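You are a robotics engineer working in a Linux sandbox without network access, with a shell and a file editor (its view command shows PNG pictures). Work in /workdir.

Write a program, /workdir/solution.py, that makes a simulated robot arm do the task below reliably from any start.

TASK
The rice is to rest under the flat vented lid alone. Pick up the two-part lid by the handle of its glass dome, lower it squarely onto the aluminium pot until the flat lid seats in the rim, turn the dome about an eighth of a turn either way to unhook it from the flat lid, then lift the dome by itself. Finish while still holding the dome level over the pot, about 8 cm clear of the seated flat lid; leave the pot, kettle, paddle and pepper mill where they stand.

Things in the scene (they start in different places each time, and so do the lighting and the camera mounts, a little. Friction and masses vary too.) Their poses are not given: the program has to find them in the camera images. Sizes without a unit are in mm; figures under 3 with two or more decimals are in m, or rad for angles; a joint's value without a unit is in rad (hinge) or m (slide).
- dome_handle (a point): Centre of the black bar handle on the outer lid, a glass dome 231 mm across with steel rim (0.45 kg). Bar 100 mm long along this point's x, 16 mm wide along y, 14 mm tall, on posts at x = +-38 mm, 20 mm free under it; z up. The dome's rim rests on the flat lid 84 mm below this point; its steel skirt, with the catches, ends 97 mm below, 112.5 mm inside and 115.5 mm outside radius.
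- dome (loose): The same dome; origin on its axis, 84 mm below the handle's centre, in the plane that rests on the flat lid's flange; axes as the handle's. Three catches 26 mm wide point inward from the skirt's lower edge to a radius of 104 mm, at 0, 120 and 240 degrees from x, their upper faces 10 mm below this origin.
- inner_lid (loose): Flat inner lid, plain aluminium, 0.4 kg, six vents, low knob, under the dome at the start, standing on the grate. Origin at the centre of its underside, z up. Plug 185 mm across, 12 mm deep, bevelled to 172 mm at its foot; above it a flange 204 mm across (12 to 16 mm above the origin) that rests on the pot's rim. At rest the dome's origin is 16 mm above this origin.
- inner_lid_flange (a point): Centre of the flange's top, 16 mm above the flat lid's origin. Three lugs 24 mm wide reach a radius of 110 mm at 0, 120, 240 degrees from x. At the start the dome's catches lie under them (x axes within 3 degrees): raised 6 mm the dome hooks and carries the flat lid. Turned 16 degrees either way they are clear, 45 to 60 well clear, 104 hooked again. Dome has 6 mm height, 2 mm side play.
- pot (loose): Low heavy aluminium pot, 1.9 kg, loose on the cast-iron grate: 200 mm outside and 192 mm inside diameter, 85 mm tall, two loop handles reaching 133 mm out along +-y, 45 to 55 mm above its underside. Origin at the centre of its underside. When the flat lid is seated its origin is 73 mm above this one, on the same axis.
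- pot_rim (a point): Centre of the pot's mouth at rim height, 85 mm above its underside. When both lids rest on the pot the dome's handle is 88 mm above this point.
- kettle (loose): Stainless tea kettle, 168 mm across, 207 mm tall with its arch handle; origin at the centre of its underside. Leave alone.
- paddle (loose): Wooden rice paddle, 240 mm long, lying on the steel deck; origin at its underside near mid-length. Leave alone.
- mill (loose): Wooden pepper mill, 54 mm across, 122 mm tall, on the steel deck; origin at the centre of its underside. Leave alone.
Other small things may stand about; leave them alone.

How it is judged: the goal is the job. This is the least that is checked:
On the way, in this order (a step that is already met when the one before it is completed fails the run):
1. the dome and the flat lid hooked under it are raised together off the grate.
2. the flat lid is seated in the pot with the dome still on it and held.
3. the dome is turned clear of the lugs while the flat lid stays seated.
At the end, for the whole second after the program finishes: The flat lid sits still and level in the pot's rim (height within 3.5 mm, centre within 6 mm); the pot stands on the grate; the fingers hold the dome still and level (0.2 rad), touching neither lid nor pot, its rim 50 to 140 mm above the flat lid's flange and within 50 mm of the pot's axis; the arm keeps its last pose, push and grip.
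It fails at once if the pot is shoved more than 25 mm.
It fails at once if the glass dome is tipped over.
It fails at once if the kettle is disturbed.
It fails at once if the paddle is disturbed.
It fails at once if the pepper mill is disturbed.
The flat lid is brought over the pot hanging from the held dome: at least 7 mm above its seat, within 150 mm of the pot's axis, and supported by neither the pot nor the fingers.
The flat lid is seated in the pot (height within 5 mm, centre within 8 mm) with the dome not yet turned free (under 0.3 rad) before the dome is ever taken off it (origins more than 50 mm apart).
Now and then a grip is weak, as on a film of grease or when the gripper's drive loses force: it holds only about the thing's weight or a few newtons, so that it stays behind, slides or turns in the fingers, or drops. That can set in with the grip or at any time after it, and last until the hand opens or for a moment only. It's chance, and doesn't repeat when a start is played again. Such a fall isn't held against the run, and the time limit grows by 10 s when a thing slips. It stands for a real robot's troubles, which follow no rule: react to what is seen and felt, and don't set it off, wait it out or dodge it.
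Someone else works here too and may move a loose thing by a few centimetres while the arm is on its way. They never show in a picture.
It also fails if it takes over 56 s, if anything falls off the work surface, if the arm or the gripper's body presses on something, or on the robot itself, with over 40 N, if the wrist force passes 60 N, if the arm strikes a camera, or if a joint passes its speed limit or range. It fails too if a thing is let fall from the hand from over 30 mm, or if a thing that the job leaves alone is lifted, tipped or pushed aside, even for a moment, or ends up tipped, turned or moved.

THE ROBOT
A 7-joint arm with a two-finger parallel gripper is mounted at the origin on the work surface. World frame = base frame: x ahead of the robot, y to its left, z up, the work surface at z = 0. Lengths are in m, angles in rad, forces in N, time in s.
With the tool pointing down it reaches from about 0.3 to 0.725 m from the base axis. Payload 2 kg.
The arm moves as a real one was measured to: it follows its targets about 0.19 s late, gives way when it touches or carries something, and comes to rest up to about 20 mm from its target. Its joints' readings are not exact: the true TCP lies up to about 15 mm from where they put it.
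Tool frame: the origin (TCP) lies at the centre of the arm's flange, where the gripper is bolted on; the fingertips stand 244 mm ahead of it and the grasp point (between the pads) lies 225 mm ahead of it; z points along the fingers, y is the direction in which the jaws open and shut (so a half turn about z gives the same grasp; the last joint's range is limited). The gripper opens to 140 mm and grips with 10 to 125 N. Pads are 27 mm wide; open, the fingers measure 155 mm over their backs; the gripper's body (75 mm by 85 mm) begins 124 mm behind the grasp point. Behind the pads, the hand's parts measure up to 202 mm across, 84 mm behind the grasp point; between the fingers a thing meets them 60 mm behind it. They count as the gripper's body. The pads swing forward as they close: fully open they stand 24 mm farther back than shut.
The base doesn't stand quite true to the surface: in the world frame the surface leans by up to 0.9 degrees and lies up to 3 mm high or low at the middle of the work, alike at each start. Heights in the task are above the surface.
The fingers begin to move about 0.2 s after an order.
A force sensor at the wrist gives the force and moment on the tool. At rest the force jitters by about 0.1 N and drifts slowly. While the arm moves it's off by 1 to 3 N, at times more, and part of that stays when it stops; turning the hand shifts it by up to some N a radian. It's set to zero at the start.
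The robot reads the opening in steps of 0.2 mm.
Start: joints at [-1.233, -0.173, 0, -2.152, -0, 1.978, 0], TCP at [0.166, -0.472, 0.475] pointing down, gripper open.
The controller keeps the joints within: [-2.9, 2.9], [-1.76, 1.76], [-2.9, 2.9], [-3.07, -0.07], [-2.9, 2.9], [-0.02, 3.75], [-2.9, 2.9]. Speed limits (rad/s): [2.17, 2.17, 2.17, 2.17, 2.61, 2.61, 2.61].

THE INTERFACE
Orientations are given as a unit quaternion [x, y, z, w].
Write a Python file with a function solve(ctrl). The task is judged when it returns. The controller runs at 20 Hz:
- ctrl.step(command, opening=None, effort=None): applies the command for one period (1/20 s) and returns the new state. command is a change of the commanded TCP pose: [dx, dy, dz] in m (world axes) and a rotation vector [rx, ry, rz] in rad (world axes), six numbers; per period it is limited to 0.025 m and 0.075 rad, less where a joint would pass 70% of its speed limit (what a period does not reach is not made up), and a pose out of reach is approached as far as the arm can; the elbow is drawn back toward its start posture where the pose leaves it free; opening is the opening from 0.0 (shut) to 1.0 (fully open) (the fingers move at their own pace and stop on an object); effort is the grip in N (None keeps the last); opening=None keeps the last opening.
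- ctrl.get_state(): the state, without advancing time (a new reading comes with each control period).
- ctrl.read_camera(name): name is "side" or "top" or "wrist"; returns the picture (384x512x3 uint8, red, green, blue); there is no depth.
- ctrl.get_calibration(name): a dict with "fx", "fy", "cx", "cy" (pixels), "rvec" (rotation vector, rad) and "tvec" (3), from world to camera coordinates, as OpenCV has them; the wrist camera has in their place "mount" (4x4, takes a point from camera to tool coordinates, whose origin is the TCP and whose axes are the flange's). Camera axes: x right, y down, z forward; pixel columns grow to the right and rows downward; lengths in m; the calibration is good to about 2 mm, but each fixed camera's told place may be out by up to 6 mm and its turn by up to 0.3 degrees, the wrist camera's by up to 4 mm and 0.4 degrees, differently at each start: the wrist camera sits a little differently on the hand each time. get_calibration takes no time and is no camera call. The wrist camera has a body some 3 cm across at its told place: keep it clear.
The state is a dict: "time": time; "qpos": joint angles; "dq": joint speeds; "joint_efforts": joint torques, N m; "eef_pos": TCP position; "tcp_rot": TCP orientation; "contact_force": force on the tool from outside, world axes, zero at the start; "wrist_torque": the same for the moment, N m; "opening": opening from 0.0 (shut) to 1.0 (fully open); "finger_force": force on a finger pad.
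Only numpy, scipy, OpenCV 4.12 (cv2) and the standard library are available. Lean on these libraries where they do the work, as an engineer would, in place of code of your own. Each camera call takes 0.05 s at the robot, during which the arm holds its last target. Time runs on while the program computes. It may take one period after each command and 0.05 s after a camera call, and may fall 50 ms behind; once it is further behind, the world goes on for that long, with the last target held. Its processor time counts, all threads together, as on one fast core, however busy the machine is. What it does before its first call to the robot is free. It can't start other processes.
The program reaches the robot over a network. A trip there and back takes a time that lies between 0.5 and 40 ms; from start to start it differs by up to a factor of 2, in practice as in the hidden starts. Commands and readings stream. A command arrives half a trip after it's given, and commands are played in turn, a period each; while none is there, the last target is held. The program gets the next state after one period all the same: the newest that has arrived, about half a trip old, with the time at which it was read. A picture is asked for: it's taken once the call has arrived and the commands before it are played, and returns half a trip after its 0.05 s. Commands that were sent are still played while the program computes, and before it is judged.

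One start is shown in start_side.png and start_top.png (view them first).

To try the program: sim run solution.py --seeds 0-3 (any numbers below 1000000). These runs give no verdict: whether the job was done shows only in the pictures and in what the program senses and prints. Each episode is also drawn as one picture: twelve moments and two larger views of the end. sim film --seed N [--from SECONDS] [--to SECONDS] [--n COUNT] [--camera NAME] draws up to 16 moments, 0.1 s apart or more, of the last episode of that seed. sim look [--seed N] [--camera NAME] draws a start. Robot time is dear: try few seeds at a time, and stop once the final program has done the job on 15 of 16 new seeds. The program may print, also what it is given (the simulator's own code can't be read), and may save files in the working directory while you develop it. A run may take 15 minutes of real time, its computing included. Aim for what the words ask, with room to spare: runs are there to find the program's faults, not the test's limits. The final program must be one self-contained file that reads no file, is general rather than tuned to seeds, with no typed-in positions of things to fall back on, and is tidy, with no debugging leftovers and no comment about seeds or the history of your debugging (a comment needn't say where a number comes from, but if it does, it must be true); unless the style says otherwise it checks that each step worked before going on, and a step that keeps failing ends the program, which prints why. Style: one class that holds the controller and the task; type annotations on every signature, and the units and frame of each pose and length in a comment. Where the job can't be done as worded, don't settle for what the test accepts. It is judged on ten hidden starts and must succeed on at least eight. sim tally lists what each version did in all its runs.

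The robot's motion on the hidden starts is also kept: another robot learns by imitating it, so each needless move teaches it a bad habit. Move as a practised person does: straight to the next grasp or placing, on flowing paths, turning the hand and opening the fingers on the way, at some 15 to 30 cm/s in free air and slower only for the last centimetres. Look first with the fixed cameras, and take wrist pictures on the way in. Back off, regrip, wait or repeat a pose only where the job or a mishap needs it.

View /workdir/start_side.png

View /workdir/start_top.png

```bash
cd /workdir; ls -la; sim --help; sim run --help; sim look --help; sim film --help; nproc; python3 -V
```

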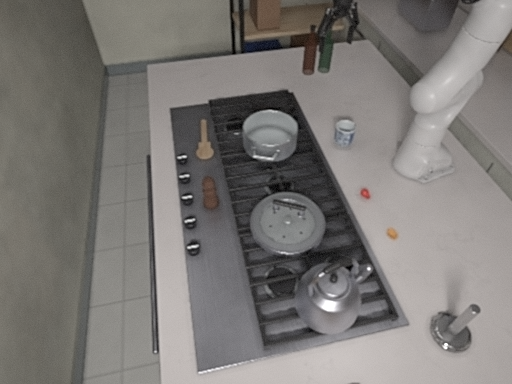

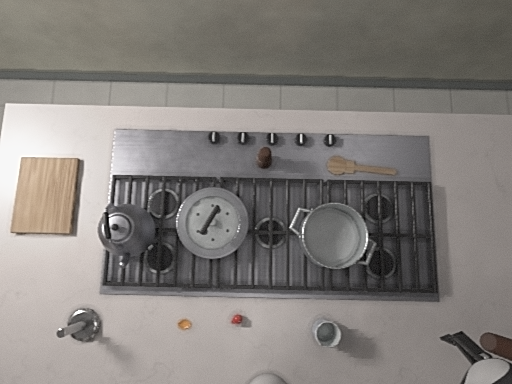

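```text
total 528
drwxr-xr-x  3 agent agent   4096 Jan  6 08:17 .
drwxr-xr-x 23 root  root    4096 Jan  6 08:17 ..
drwxr-xr-x  2 agent agent   4096 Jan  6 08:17 pics
-rw-r--r--  1 agent agent 264109 Jan  1  1970 start_side.png
-rw-r--r--  1 agent agent 258231 Jan  1  1970 start_top.png
usage: sim [-h] {run,look,film,tally} ...

positional arguments:
  {run,look,film,tally}

options:
  -h, --help            show this help message and exit
usage: sim run [-h] [--seeds SEEDS] [--film] program

positional arguments:
  program

options:
  -h, --help     show this help message and exit
  --seeds SEEDS
  --film
usage: sim look [-h] [--seed SEED] [--camera CAMERA]

options:
  -h, --help       show this help message and exit
  --seed SEED
  --camera CAMERA
usage: sim film [-h] [--seed SEED] [--from START] [--to STOP] [--n N]
                [--camera CAMERA]

options:
  -h, --help       show this help message and exit
  --seed SEED
  --from START
  --to STOP
  --n N
  --camera CAMERA
4
Python 3.13.15
```

```bash
cd /workdir; for s in 0 1 2 3 4 5; do sim look --seed $s; done; sim look --seed 0 --camera wrist; ls -la . pics; sim tally; python3 -c "import cv2,scipy,numpy;print(cv2.__version__,scipy.__version__,numpy.__version__)"; pip list 2>/dev/null
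```

```text
picture: /workdir/pics/look_1.png
picture: /workdir/pics/look_2.png
picture: /workdir/pics/look_3.png
picture: /workdir/pics/look_4.png
picture: /workdir/pics/look_5.png
picture: /workdir/pics/look_6.png
picture: /workdir/pics/look_7.png
.:
total 528
drwxr-xr-x  3 agent agent   4096 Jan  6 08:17 .
drwxr-xr-x 23 root  root    4096 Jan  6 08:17 ..
drwxr-xr-x  2 agent agent   4096 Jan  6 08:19 pics
-rw-r--r--  1 agent agent 264109 Jan  1  1970 start_side.png
-rw-r--r--  1 agent agent 258231 Jan  1  1970 start_top.png

pics:
total 1832
drwxr-xr-x 2 agent agent   4096 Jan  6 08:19 .
drwxr-xr-x 3 agent agent   4096 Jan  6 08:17 ..
-rw-r--r-- 1 agent agent 266294 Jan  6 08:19 look_1.png
-rw-r--r-- 1 agent agent 266369 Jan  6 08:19 look_2.png
-rw-r--r-- 1 agent agent 263725 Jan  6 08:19 look_3.png
-rw-r--r-- 1 agent agent 265715 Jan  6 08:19 look_4.png
-rw-r--r-- 1 agent agent 260684 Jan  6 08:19 look_5.png
-rw-r--r-- 1 agent agent 268456 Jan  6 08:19 look_6.png
-rw-r--r-- 1 agent agent 259562 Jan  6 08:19 look_7.png
no runs yet
4.12.0 1.16.1 2.3.5
```

```bash
cd /workdir; mkdir -p data; cat > grab.py <<'E'
import numpy as np, cv2, pickle, time, os
def solve(ctrl):
    d={}
    for n in ("side","top","wrist"):
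        d[n]=ctrl.read_camera(n); d['c_'+n]=ctrl.get_calibration(n)
    d['s']=ctrl.get_state()
    print({k:v for k,v in d.items() if k not in ("side","top","wrist")})
    i=len([f for f in os.listdir('/workdir/data') if f.startswith('g')])
    pickle.dump(d,open(f'/workdir/data/g{time.time_ns()}.pkl','wb'))
E
time sim run grab.py --seeds 0-1; ls data
python3 -c "
import cv2,numpy as np
im=[cv2.imread(f'pics/look_{i}.png') for i in range(1,8)]
print([i.shape for i in im])
cv2.imwrite('m.png',np.vstack([np.hstack(im[:3]),np.hstack(im[3:6])]))"
```

View /workdir/m.png

View /workdir/pics/look_7.png

```text
seed 0: ran (1.56 s)
  peaks (forces smoothed over 0.04 s; joint_speed as a share of its limit): {'wrist_N': 0.09, 'joint_speed': 0.0}
  printed:
    {'c_side': {'fx': 369.6489371700644, 'fy': 369.6489371700644, 'cx': 255.0034857951754, 'cy': 187.74824392986713, 'rvec': array([ 0.24880579,  2.83249061, -1.1129507 ]), 'tvec': array([ 0.59937283, -0.05323203,  1.34701228])}, 'c_top': {'fx': 373.4544508271754, 'fy': 373.4544508271754, 'cx': 252.92873572236738, 'cy': 190.4096055841896, 'rvec': array([ 2.13026471, -2.1455848 ,  0.17591498]), 'tvec': array([0.06976181, 0.63175199, 1.14298275])}, 'c_wrist': {'fx': 307.30836970744764, 'fy': 307.30836970744764, 'cx': 253.4864676064107, 'cy': 191.5258076859902, 'mount': array([[ 8.36665256e-04,  9.72190147e-01,  2.34191412e-01,
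            -7.78646550e-02],
           [-9.99999550e-01,  7.08691471e-04,  6.30603885e-04,
            -1.18695356e-02],
           [ 4.47097428e-04, -2.34191834e-01,  9.72190303e-01,
             1.97622388e-02],
           [ 0.00000000e+00,  0.00000000e+00,  0.00000000e+00,
             1.00000000e+00]])}, 's': {'time': 0.2417, 'qpos': array([-1.23299760e+00, -1.70611853e-01, -2.37499046e-06, -2.15259405e+00,
            6.54479457e-06,  1.97841864e+00,  1.05889665e-06]), 'dq': array([ 0.00188686,  0.00049306,  0.0003301 ,  0.00039335, -0.00033603,
           -0.0005631 ,  0.00289683]), 'joint_efforts': array([ 1.93353018e-01, -2.61679274e+01,  1.48504979e-02,  2.42201528e+01,
            6.61255760e-01,  2.61559794e+00, -5.24533371e-02]), 'eef_pos': array([ 0.16578292, -0.47196606,  0.4732803 ]), 'tcp_rot': array([ 0.81590475, -0.57818359, -0.00145191, -0.00103281]), 'contact_force': array([ 0.01995245, -0.09456997, -0.0318294 ]), 'wrist_torque': array([-0.00348856, -0.00415327, -0.00639401]), 'finger_force': 0.0, 'opening': 0.9999428571428571}}
seed 1: ran (1.56 s)
  peaks (forces smoothed over 0.04 s; joint_speed as a share of its limit): {'wrist_N': 0.09, 'joint_speed': 0.0}
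  printed:
    {'c_side': {'fx': 369.6489371700644, 'fy': 369.6489371700644, 'cx': 255.0034857951754, 'cy': 187.74824392986713, 'rvec': array([ 0.31844958,  2.84257057, -1.11277872]), 'tvec': array([ 0.58951129, -0.08890702,  1.36885214])}, 'c_top': {'fx': 373.4544508271754, 'fy': 373.4544508271754, 'cx': 252.92873572236738, 'cy': 190.4096055841896, 'rvec': array([ 2.11017346, -2.15392134,  0.17957756]), 'tvec': array([0.09134042, 0.62480581, 1.16261537])}, 'c_wrist': {'fx': 307.30836970744764, 'fy': 307.30836970744764, 'cx': 253.4864676064107, 'cy': 191.5258076859902, 'mount': array([[ 8.36665256e-04,  9.72190147e-01,  2.34191412e-01,
            -7.78645495e-02],
           [-9.99999550e-01,  7.08691471e-04,  6.30603885e-04,
            -1.18706443e-02],
           [ 4.47097428e-04, -2.34191834e-01,  9.72190303e-01,
             1.97628074e-02],
           [ 0.00000000e+00,  0.00000000e+00,  0.00000000e+00,
             1.00000000e+00]])}, 's': {'time': 0.2417, 'qpos': array([-1.23301225e+00, -1.70607541e-01, -1.09971371e-05, -2.15260993e+00,
           -1.44415773e-05,  1.97841679e+00,  5.52345731e-06]), 'dq': array([ 0.00325503,  0.00081265, -0.00124603, -0.00042831,  0.00237803,
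           -0.00323719, -0.00160965]), 'joint_efforts': array([ 1.35338590e-01, -2.61668501e+01, -6.20192190e-03,  2.41744438e+01,
            6.70303196e-01,  2.62453944e+00, -7.43875573e-02]), 'eef_pos': array([ 0.16576971, -0.47196802,  0.47327048]), 'tcp_rot': array([ 0.81589917, -0.57819143, -0.00146604, -0.00103194]), 'contact_force': array([ 0.0309496 , -0.00423069,  0.02383288]), 'wrist_torque': array([-1.74650796e-03,  7.88291362e-05, -1.20532232e-03]), 'finger_force': 0.0, 'opening': 0.9999428571428571}}
2 run
g1799223566728583821.pkl
g1799223566746117067.pkl
[(384, 512, 3), (384, 512, 3), (384, 512, 3), (384, 512, 3), (384, 512, 3), (384, 512, 3), (384, 512, 3)]

real	0m2.789s
user	0m0.017s
sys	0m0.008s
```

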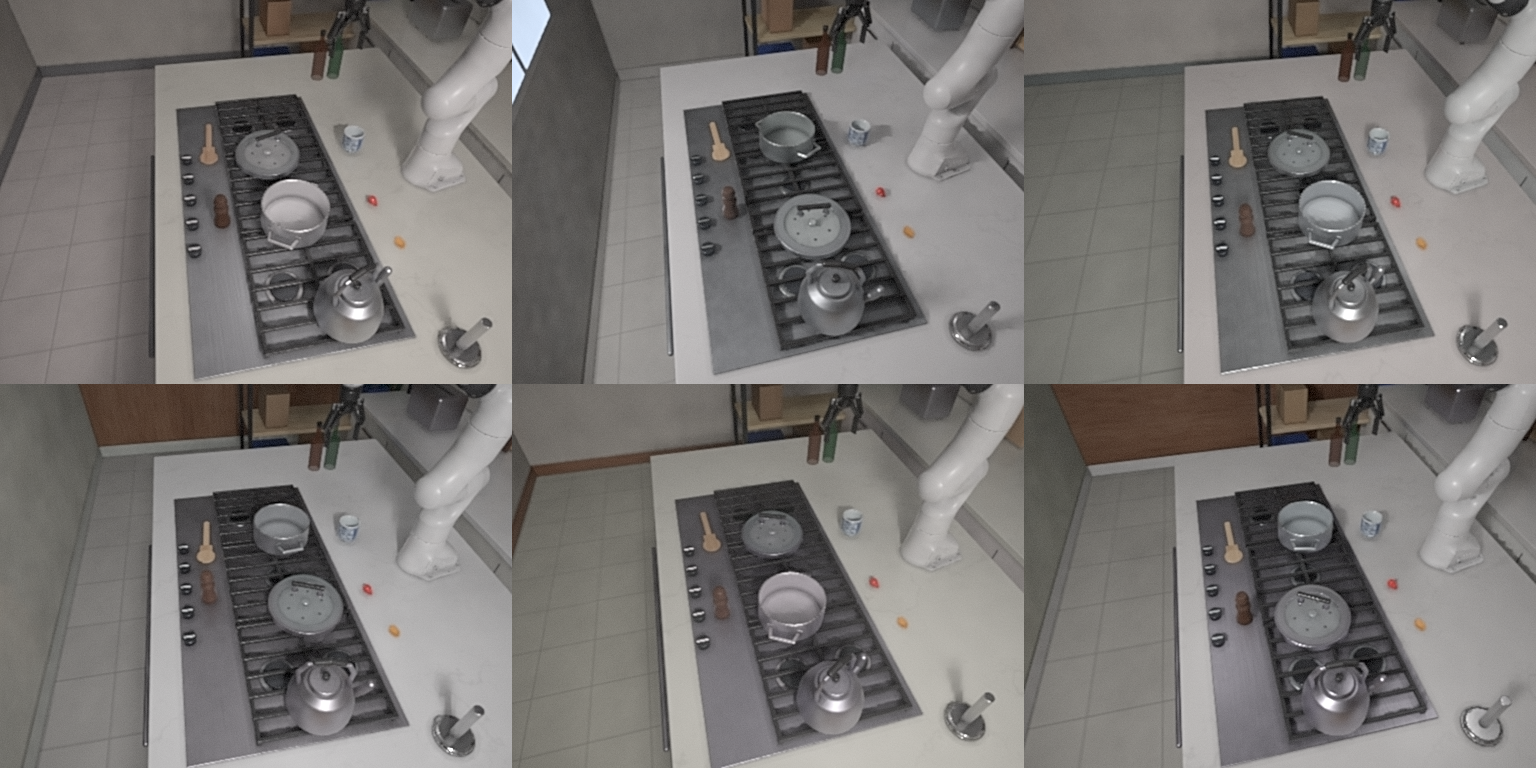

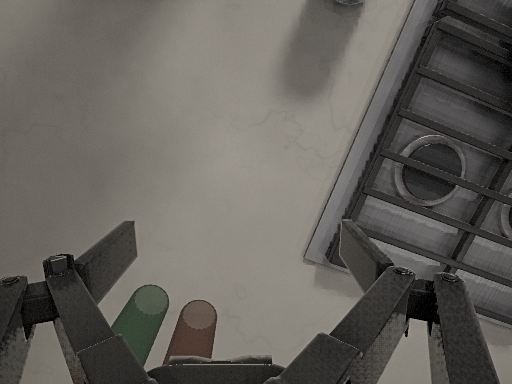

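```bash
cd /workdir; rm data/*; cat > grab.py <<'E'
import numpy as np, cv2, pickle, time, os
def solve(ctrl):
    d={}
    for n in ("side","top"):
        d[n]=ctrl.read_camera(n); d['c_'+n]=ctrl.get_calibration(n)
    d['c_wrist']=ctrl.get_calibration('wrist')
    d['s']=ctrl.get_state()
    name=f'g{time.time_ns()}.pkl'
    print(name)
    pickle.dump(d,open(f'/workdir/data/'+name,'wb'))
E
sim run grab.py --seeds 0-11 > log.txt; python3 - <<'E'
import re,os,pickle,cv2,numpy as np
t=open('log.txt').read()
ims=[]
for s,n in re.findall(r'seed (\d+):.*?(g\d+\.pkl)',t,re.S):
    os.rename('data/'+n,f'data/s{s}.pkl')
    d=pickle.load(open(f'data/s{s}.pkl','rb'))
    ims.append(cv2.resize(d['top'][110:330,70:460,::-1],None,fx=1.6,fy=1.6,interpolation=cv2.INTER_CUBIC))
    for c in('top','side'):
        R=cv2.Rodrigues(d['c_'+c]['rvec'])[0]; print(s,c,(-R.T@d['c_'+c]['tvec']).round(3),end=' ')
    print()
cv2.imwrite('m.png',np.vstack([np.hstack(ims[i:i+3]) for i in range(0,12,3)]))
E
```

View /workdir/m.png

```text
0 top [0.44  0.069 1.23 ] 0 side [0.785 0.828 0.935] 
1 top [0.421 0.079 1.252] 1 side [0.785 0.843 0.95 ] 
2 top [0.433 0.095 1.258] 2 side [0.782 0.846 0.973] 
3 top [0.447 0.079 1.257] 3 side [0.765 0.852 0.936] 
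4 top [0.424 0.066 1.253] 4 side [0.8   0.815 0.965] 
5 top [0.433 0.09  1.241] 5 side [0.767 0.84  0.954] 
6 top [0.46  0.064 1.243] 6 side [0.786 0.83  0.948] 
7 top [0.42  0.07  1.234] 7 side [0.768 0.825 0.955] 
8 top [0.453 0.087 1.248] 8 side [0.799 0.831 0.974] 
9 top [0.433 0.078 1.256] 9 side [0.799 0.845 0.957] 
10 top [0.459 0.071 1.26 ] 10 side [0.8   0.849 0.972] 
11 top [0.429 0.071 1.262] 11 side [0.792 0.826 0.977]
```

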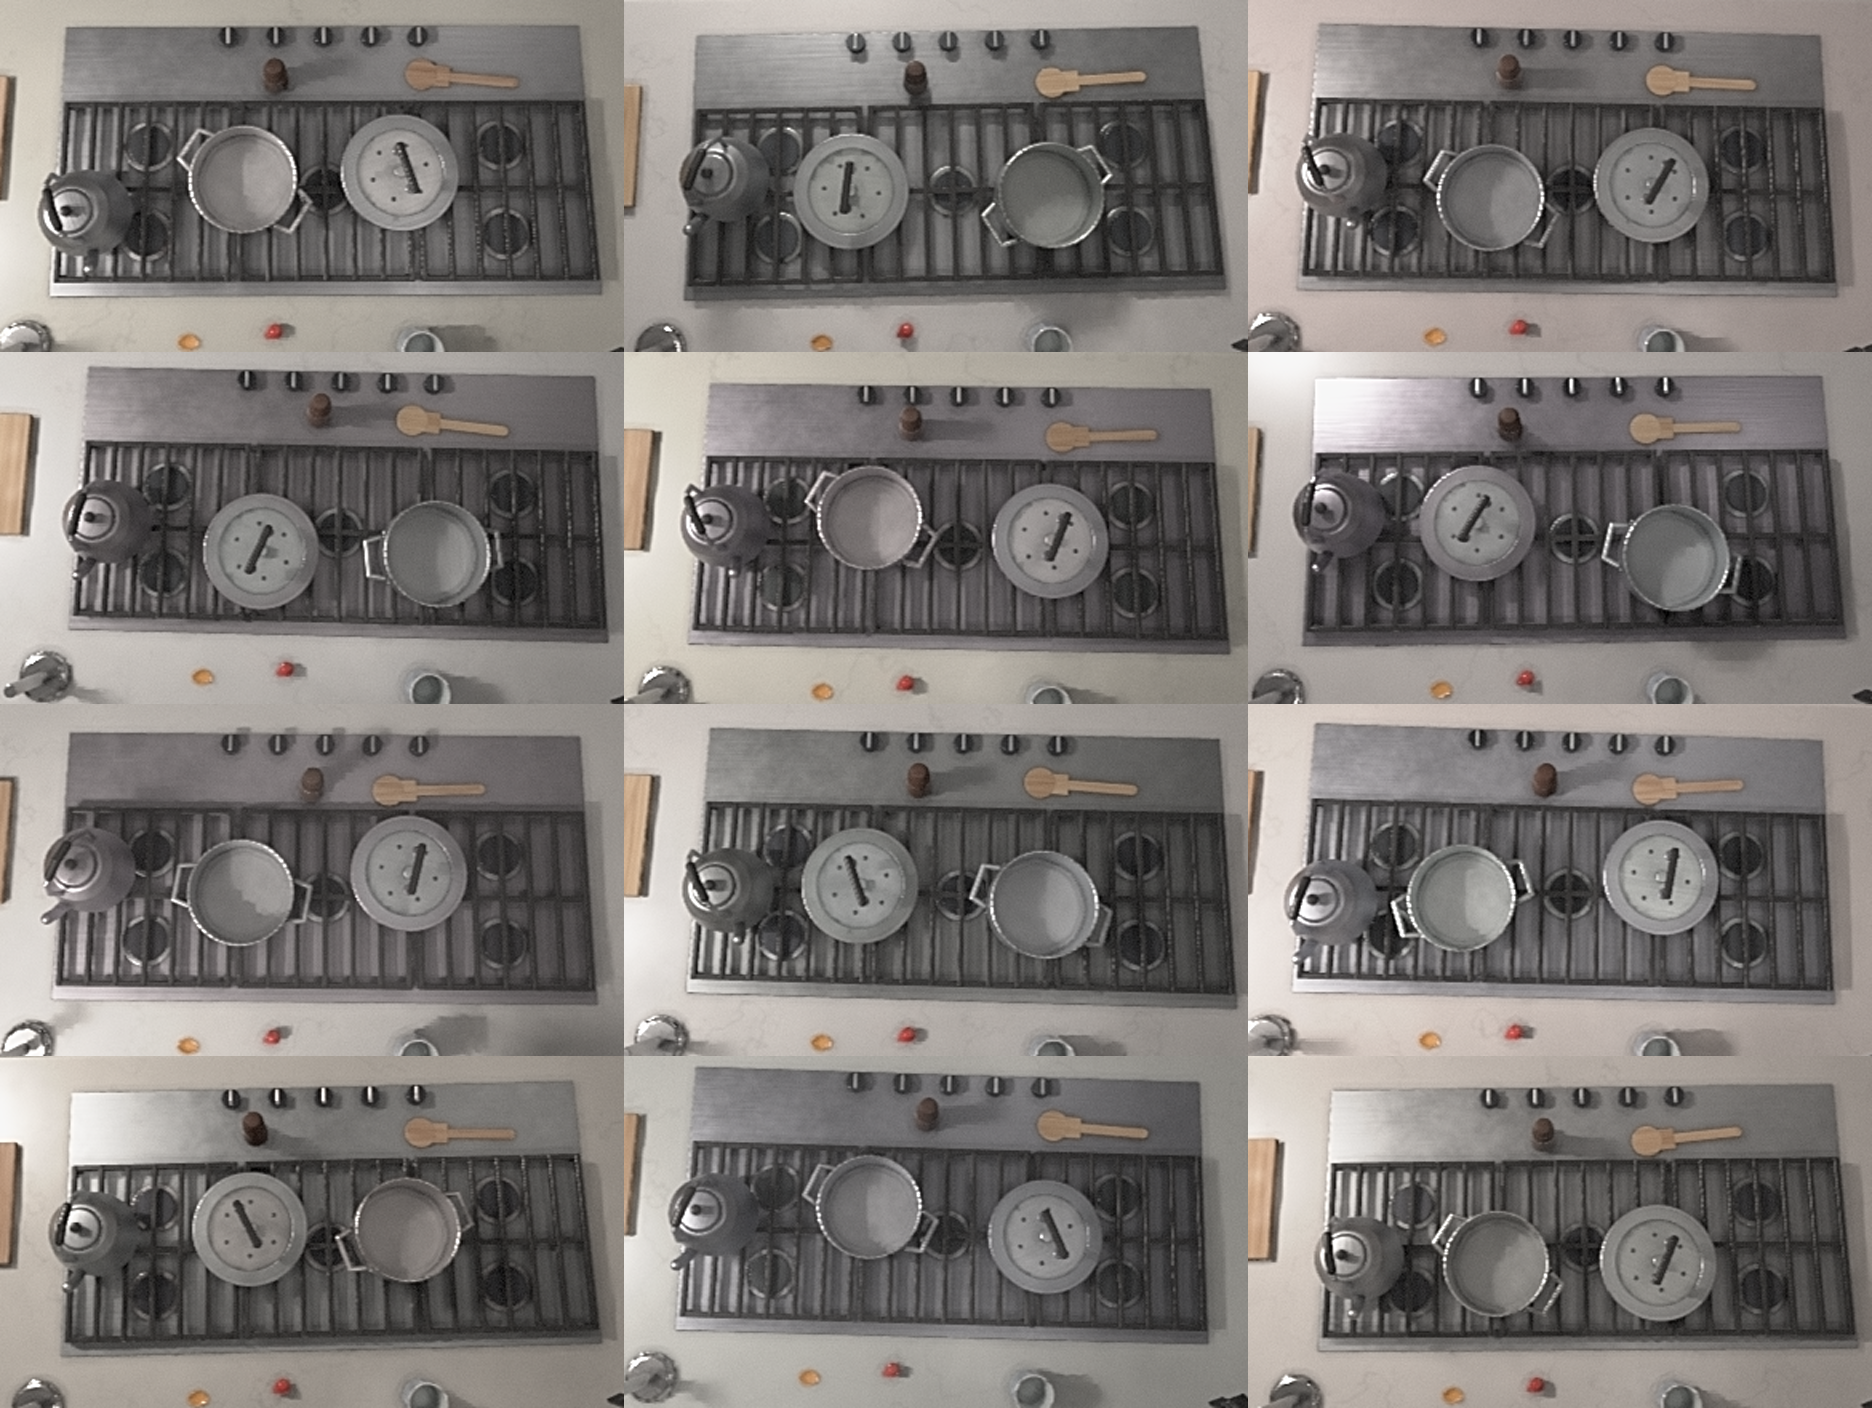

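```bash
cd /workdir; python3 - <<'E'
import pickle,cv2,numpy as np
rows=[]
for s in (0,1):
    d=pickle.load(open(f'data/s{s}.pkl','rb'))
    a=cv2.resize(d['top'][165:285,160:390,::-1],None,fx=5,fy=5,interpolation=cv2.INTER_CUBIC)
    b=cv2.resize(d['side'][105:265,220:350,::-1],None,fx=3.75*1,fy=3.75,interpolation=cv2.INTER_CUBIC)
    rows.append(np.hstack([a,b]))
cv2.imwrite('m.png',np.vstack(rows))
E
```

View /workdir/m.png

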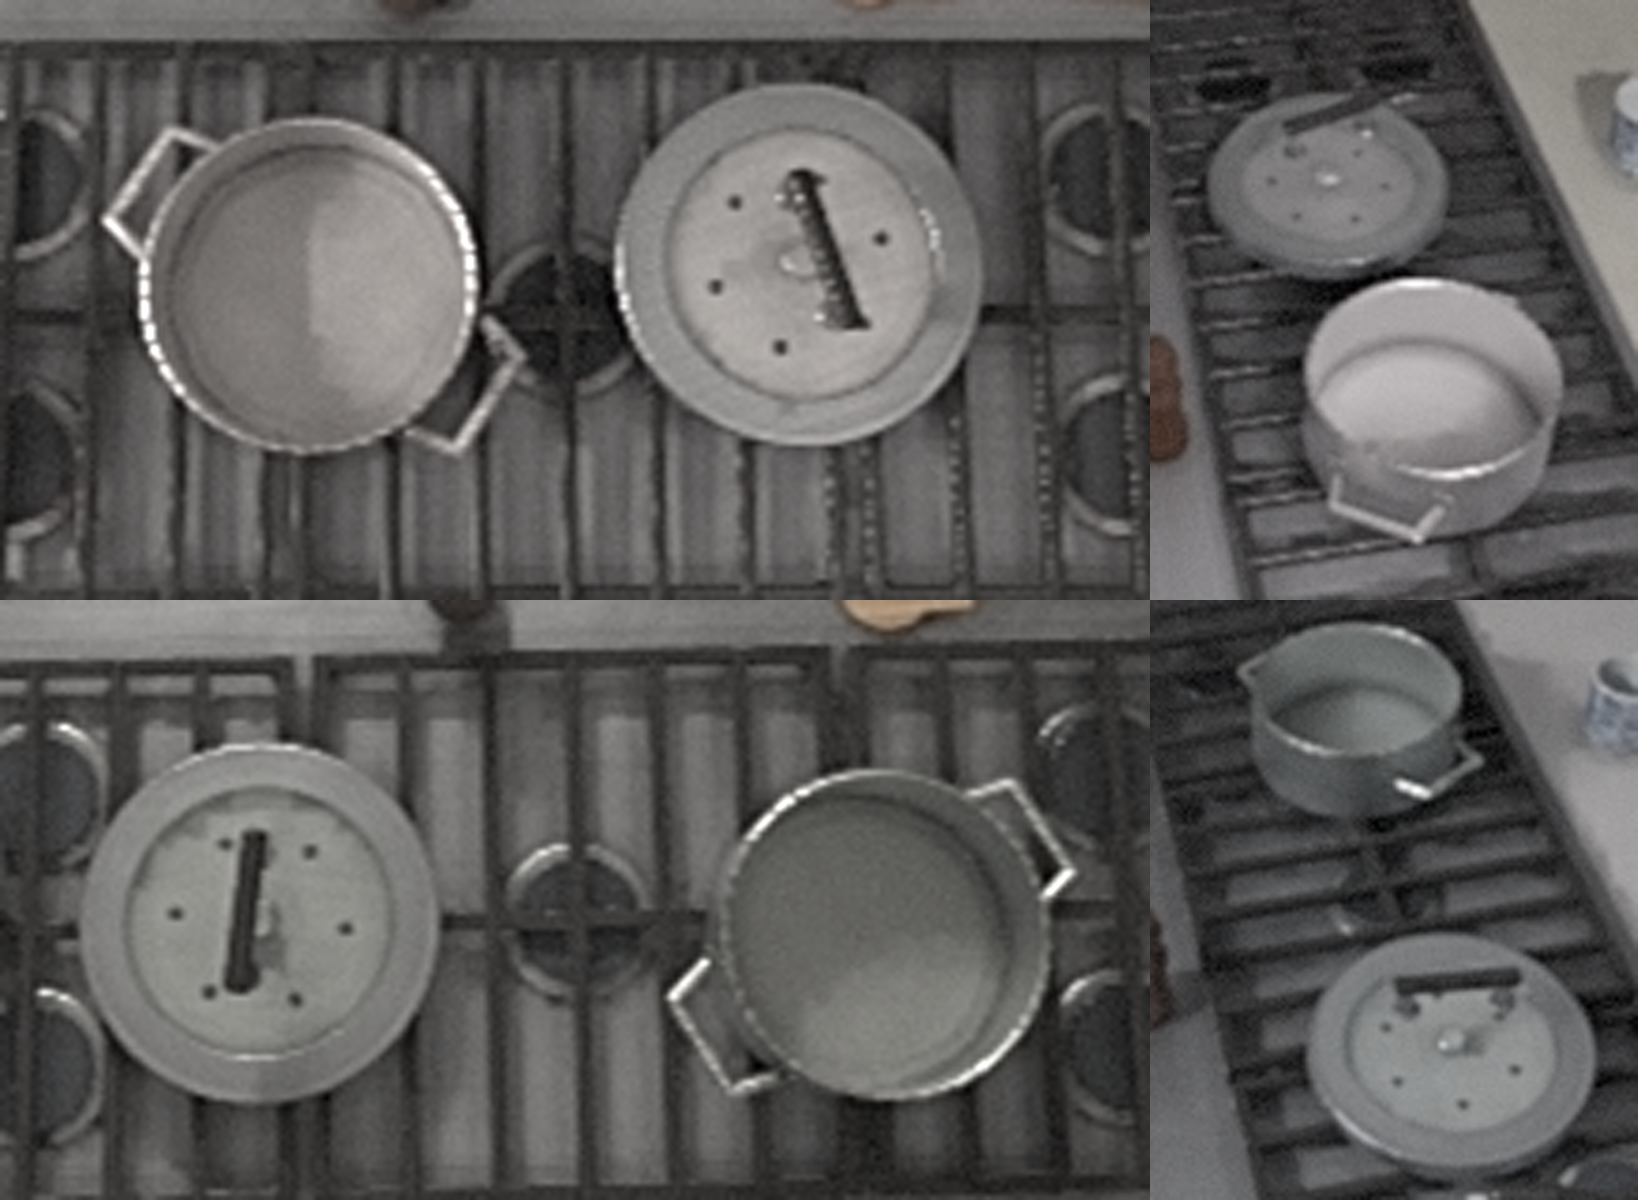

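```bash
cd /workdir; cat > proto.py <<'E'
import numpy as np, cv2, pickle, time
from scipy.optimize import least_squares
from scipy.spatial.transform import Rotation as Rot
class View:
    def __init__(s,img,c,R=None,t=None):
        s.img=img; s.g=cv2.cvtColor(img,cv2.COLOR_RGB2GRAY).astype(np.float32)
        s.f=np.array([c['fx'],c['fy']]); s.c=np.array([c['cx'],c['cy']])
        s.R=cv2.Rodrigues(c['rvec'])[0] if R is None else R; s.t=np.array(c['tvec']) if t is None else t
        s.o=-s.R.T@s.t
    def proj(s,P):
        q=P@s.R.T+s.t
        return q[...,:2]/q[...,2:]*s.f+s.c
    def sample(s,P):
        uv=s.proj(P).astype(np.float32)
        return cv2.remap(s.g,uv[...,0],uv[...,1],cv2.INTER_LINEAR,borderMode=cv2.BORDER_REPLICATE)
def ring_map(v,z,r,xs,ys):
    X,Y=np.meshgrid(xs,ys,indexing='ij'); st=xs[1]-xs[0]
    im=np.log(v.sample(np.dstack([X,Y,np.full_like(X,z)]))+10)
    gx=cv2.Sobel(im,cv2.CV_32F,0,1)/8; gy=cv2.Sobel(im,cv2.CV_32F,1,0)/8
    m=np.hypot(gx,gy)+0.03
    n=int(r/st)+3; a=np.arange(-n,n+1)*st; A,B=np.meshgrid(a,a,indexing='ij'); D=np.hypot(A,B)+1e-9
    w=np.exp(-.5*((D-r)/(st*.7))**2); w/=w.sum()
    return -(cv2.filter2D(gx/m,-1,(w*A/D).astype('f4'))+cv2.filter2D(gy/m,-1,(w*B/D).astype('f4')))
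if __name__=='__main__':
  xs=np.arange(.2,.85,.004); ys=np.arange(-.55,.55,.004)
  for s in range(12):
    d=pickle.load(open(f'data/s{s}.pkl','rb'))
    T=View(d['top'],d['c_top']);S=View(d['side'],d['c_side'])
    t=time.process_time()
    out=[]
    for r in (.1155,.1):
        best=[]
        for z in np.arange(0,.2,.015):
            a=ring_map(T,z,r,xs,ys); b=ring_map(S,z,r,xs,ys)
            k=np.ones((5,5),np.uint8)
            m=a+cv2.dilate(b,k)
            i,j=np.unravel_index(m.argmax(),m.shape); best.append((m.max(),a[i,j],xs[i],ys[j],z))
        out.append(np.round(max(best),3))
    print(s,*out,time.process_time()-t)
E
python3 proto.py
```

```text
0 [ 1.419  0.763  0.544 -0.142  0.06 ] [1.397 0.658 0.528 0.162 0.12 ] 0.3388242309999999
1 [1.477 0.685 0.504 0.214 0.06 ] [ 1.182  0.561  0.488 -0.17   0.12 ] 0.33842555100000005
2 [ 1.374  0.784  0.524 -0.158  0.06 ] [1.364 0.619 0.492 0.162 0.12 ] 0.330669098
3 [1.496 0.757 0.468 0.154 0.06 ] [ 1.264  0.635  0.472 -0.182  0.12 ] 0.3356512159999998
4 [ 1.279  0.774  0.52  -0.182  0.03 ] [1.406 0.721 0.552 0.178 0.12 ] 0.32398354799999973
5 [1.467 0.718 0.54  0.198 0.06 ] [ 1.342  0.611  0.464 -0.178  0.12 ] 0.30382039699999996
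6 [ 1.34   0.748  0.556 -0.166  0.06 ] [1.284 0.582 0.512 0.166 0.12 ] 0.32947058500000015
7 [1.543 0.764 0.524 0.202 0.06 ] [ 1.444  0.686  0.492 -0.146  0.12 ] 0.3292777459999998
8 [ 1.296  0.752  0.548 -0.19   0.045] [1.401 0.657 0.492 0.206 0.12 ] 0.35189184399999984
9 [1.471 0.758 0.556 0.162 0.045] [ 1.198  0.515  0.54  -0.138  0.12 ] 0.346618785
10 [ 1.32   0.794  0.512 -0.198  0.045] [1.364 0.695 0.556 0.158 0.12 ] 0.33130739299999945
11 [ 1.278  0.713  0.472 -0.146  0.045] [1.08  0.545 0.468 0.174 0.12 ] 0.3371253679999997
```

```bash
cd /workdir; cat > explore.py <<'E'
import numpy as np, cv2, pickle, time
from scipy.spatial.transform import Rotation as Rot
exec(open('/workdir/proto.py').read().split("if __name__")[0])
def solve(ctrl):
    log=[];pics=[]
    cal={n:ctrl.get_calibration(n) for n in('top','side','wrist')}
    def pic(n,tag):
        a=ctrl.get_state(); im=ctrl.read_camera(n); b=ctrl.get_state()
        pics.append(dict(n=n,tag=tag,im=im,a=a,b=b,i=len(log))); return im
    T=View(pic('top','start'),cal['top']); S=View(pic('side','start'),cal['side'])
    xs=np.arange(.2,.85,.004); ys=np.arange(-.55,.55,.004)
    def find(z,r):
        m=ring_map(T,z,r,xs,ys); i,j=np.unravel_index(m.argmax(),m.shape); return np.array([xs[i],ys[j]])
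    lid=find(.05,.1155); pot=find(.12,.1)
    s=ctrl.get_state(); st=dict(p=s['eef_pos'].copy(),R=Rot.from_quat(s['tcp_rot']))
    def step(p,R,**k):
        s=ctrl.step(np.r_[p-st['p'],(R*st['R'].inv()).as_rotvec()],**k); st['p']=p;st['R']=R
        log.append(dict(s,cp=p,cq=R.as_quat())); return s
    def down(y): return Rot.from_euler('z',y)*Rot.from_euler('x',np.pi)
    def move(p,y,T,shots=(),**k):
        p0,R0=st['p'],st['R']; rv=(down(y)*R0.inv()).as_rotvec(); n=int(T*20)
        for i in range(1,n+1):
            u=i/n; u=u**3*(10-15*u+6*u*u)
            step(p0+(np.array(p)-p0)*u,Rot.from_rotvec(rv*u)*R0,**k)
            if i in shots: pic('wrist','moving')
    def hold(T):
        for i in range(int(T*20)): step(st['p'],st['R'])
    move([*lid,.5],0,3,shots=(30,36,42,48,54),opening=.45); hold(1); pic('wrist','lid.5')
    move([*lid,.43],0,.8); hold(.8); pic('wrist','lid.43'); pic('side','lid');pic('top','lid')
    move([*lid,.40],0,.5); hold(.8); pic('wrist','lid.40')
    move([*pot,.45],0,2,shots=(10,15,20,25,30)); hold(1); pic('wrist','pot.45'); pic('side','pot');pic('top','pot')
    move([*pot,.45],.8,1.2); hold(.8); pic('wrist','pot.45r')
    pickle.dump(dict(log=log,pics=pics,cal=cal,lid=lid,pot=pot),open('/workdir/data/e.pkl','wb'))
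E
sim run explore.py --seeds 0; python3 - <<'E'
import pickle,cv2,numpy as np
d=pickle.load(open('data/e.pkl','rb'))
ims=[]
for p in d['pics'][2:]:
    print(p['n'],p['tag'],p['a']['time'],p['b']['time'],p['b']['eef_pos'].round(4),d['log'][p['i']-1]['cp'], d['log'][min(p['i'],len(d['log'])-1)]['time'])
    ims.append(p['im'][...,::-1])
ims+= [ims[0]*0]*(20-len(ims))
cv2.imwrite('m.png',np.vstack([np.hstack(ims[i:i+4]) for i in range(0,20,4)]))
E
```

View /workdir/m.png

```text
seed 0: ran (15.01 s)
  peaks (forces smoothed over 0.04 s; joint_speed as a share of its limit): {'wrist_N': 2.17, 'joint_speed': 0.45}
seed 0 drawn, picture: /workdir/pics/film_15_0.png
1 run
wrist moving 1.6583 1.7417 [ 0.3303 -0.3416  0.4803] [ 0.35488985 -0.30898279  0.48663638] 1.7917
wrist moving 2.0417 2.125 [ 0.3904 -0.2753  0.4834] [ 0.42393775 -0.24947451  0.4915157 ] 2.175
wrist moving 2.425 2.5167 [ 0.4516 -0.215   0.4907] [ 0.48231983 -0.19915847  0.49564132] 2.5667
wrist moving 2.8167 2.9 [ 0.4989 -0.1754  0.4931] [ 0.52209348 -0.16487993  0.49845196] 2.95
wrist moving 3.2 3.2833 [ 0.5285 -0.1514  0.4947] [ 0.54076243 -0.14879027  0.49977121] 3.3333
wrist lid.5 4.5833 4.675 [ 0.5403 -0.1435  0.4955] [ 0.544 -0.146  0.5  ] 4.725
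wrist lid.43 6.275 6.3583 [ 0.5457 -0.1456  0.4267] [ 0.544 -0.146  0.43 ] 6.5833
side lid 6.3583 6.45 [ 0.5457 -0.1456  0.4267] [ 0.544 -0.146  0.43 ] 6.5833
top lid 6.45 6.5333 [ 0.5457 -0.1455  0.4266] [ 0.544 -0.146  0.43 ] 6.5833
wrist lid.40 7.8333 7.9167 [ 0.5446 -0.1453  0.3983] [ 0.544 -0.146  0.4  ] 7.9667
wrist moving 8.4167 8.5083 [ 0.5476 -0.1334  0.3983] [ 0.54234375 -0.11411719  0.40517578] 8.5583
wrist moving 8.7583 8.8417 [ 0.55   -0.0976  0.4024] [ 0.53959668 -0.06123608  0.41376038] 8.8917
wrist moving 9.0917 9.175 [ 0.548  -0.0325  0.4131] [0.536 0.008 0.425] 9.225
wrist moving 9.425 9.5167 [0.5418 0.0425 0.4244] [0.53240332 0.07723608 0.43623962] 9.5667
wrist moving 9.7667 9.85 [0.5325 0.1034 0.4321] [0.52965625 0.13011719 0.44482422] 9.9
wrist pot.45 11.35 11.4333 [0.5238 0.1596 0.4459] [0.528 0.162 0.45 ] 11.6583
side pot 11.4333 11.525 [0.5238 0.1596 0.4459] [0.528 0.162 0.45 ] 11.6583
top pot 11.525 11.6083 [0.5238 0.1596 0.4459] [0.528 0.162 0.45 ] 11.6583
wrist pot.45r 13.6083 13.6917 [0.5232 0.1617 0.4458] [0.528 0.162 0.45 ] 13.6083
```

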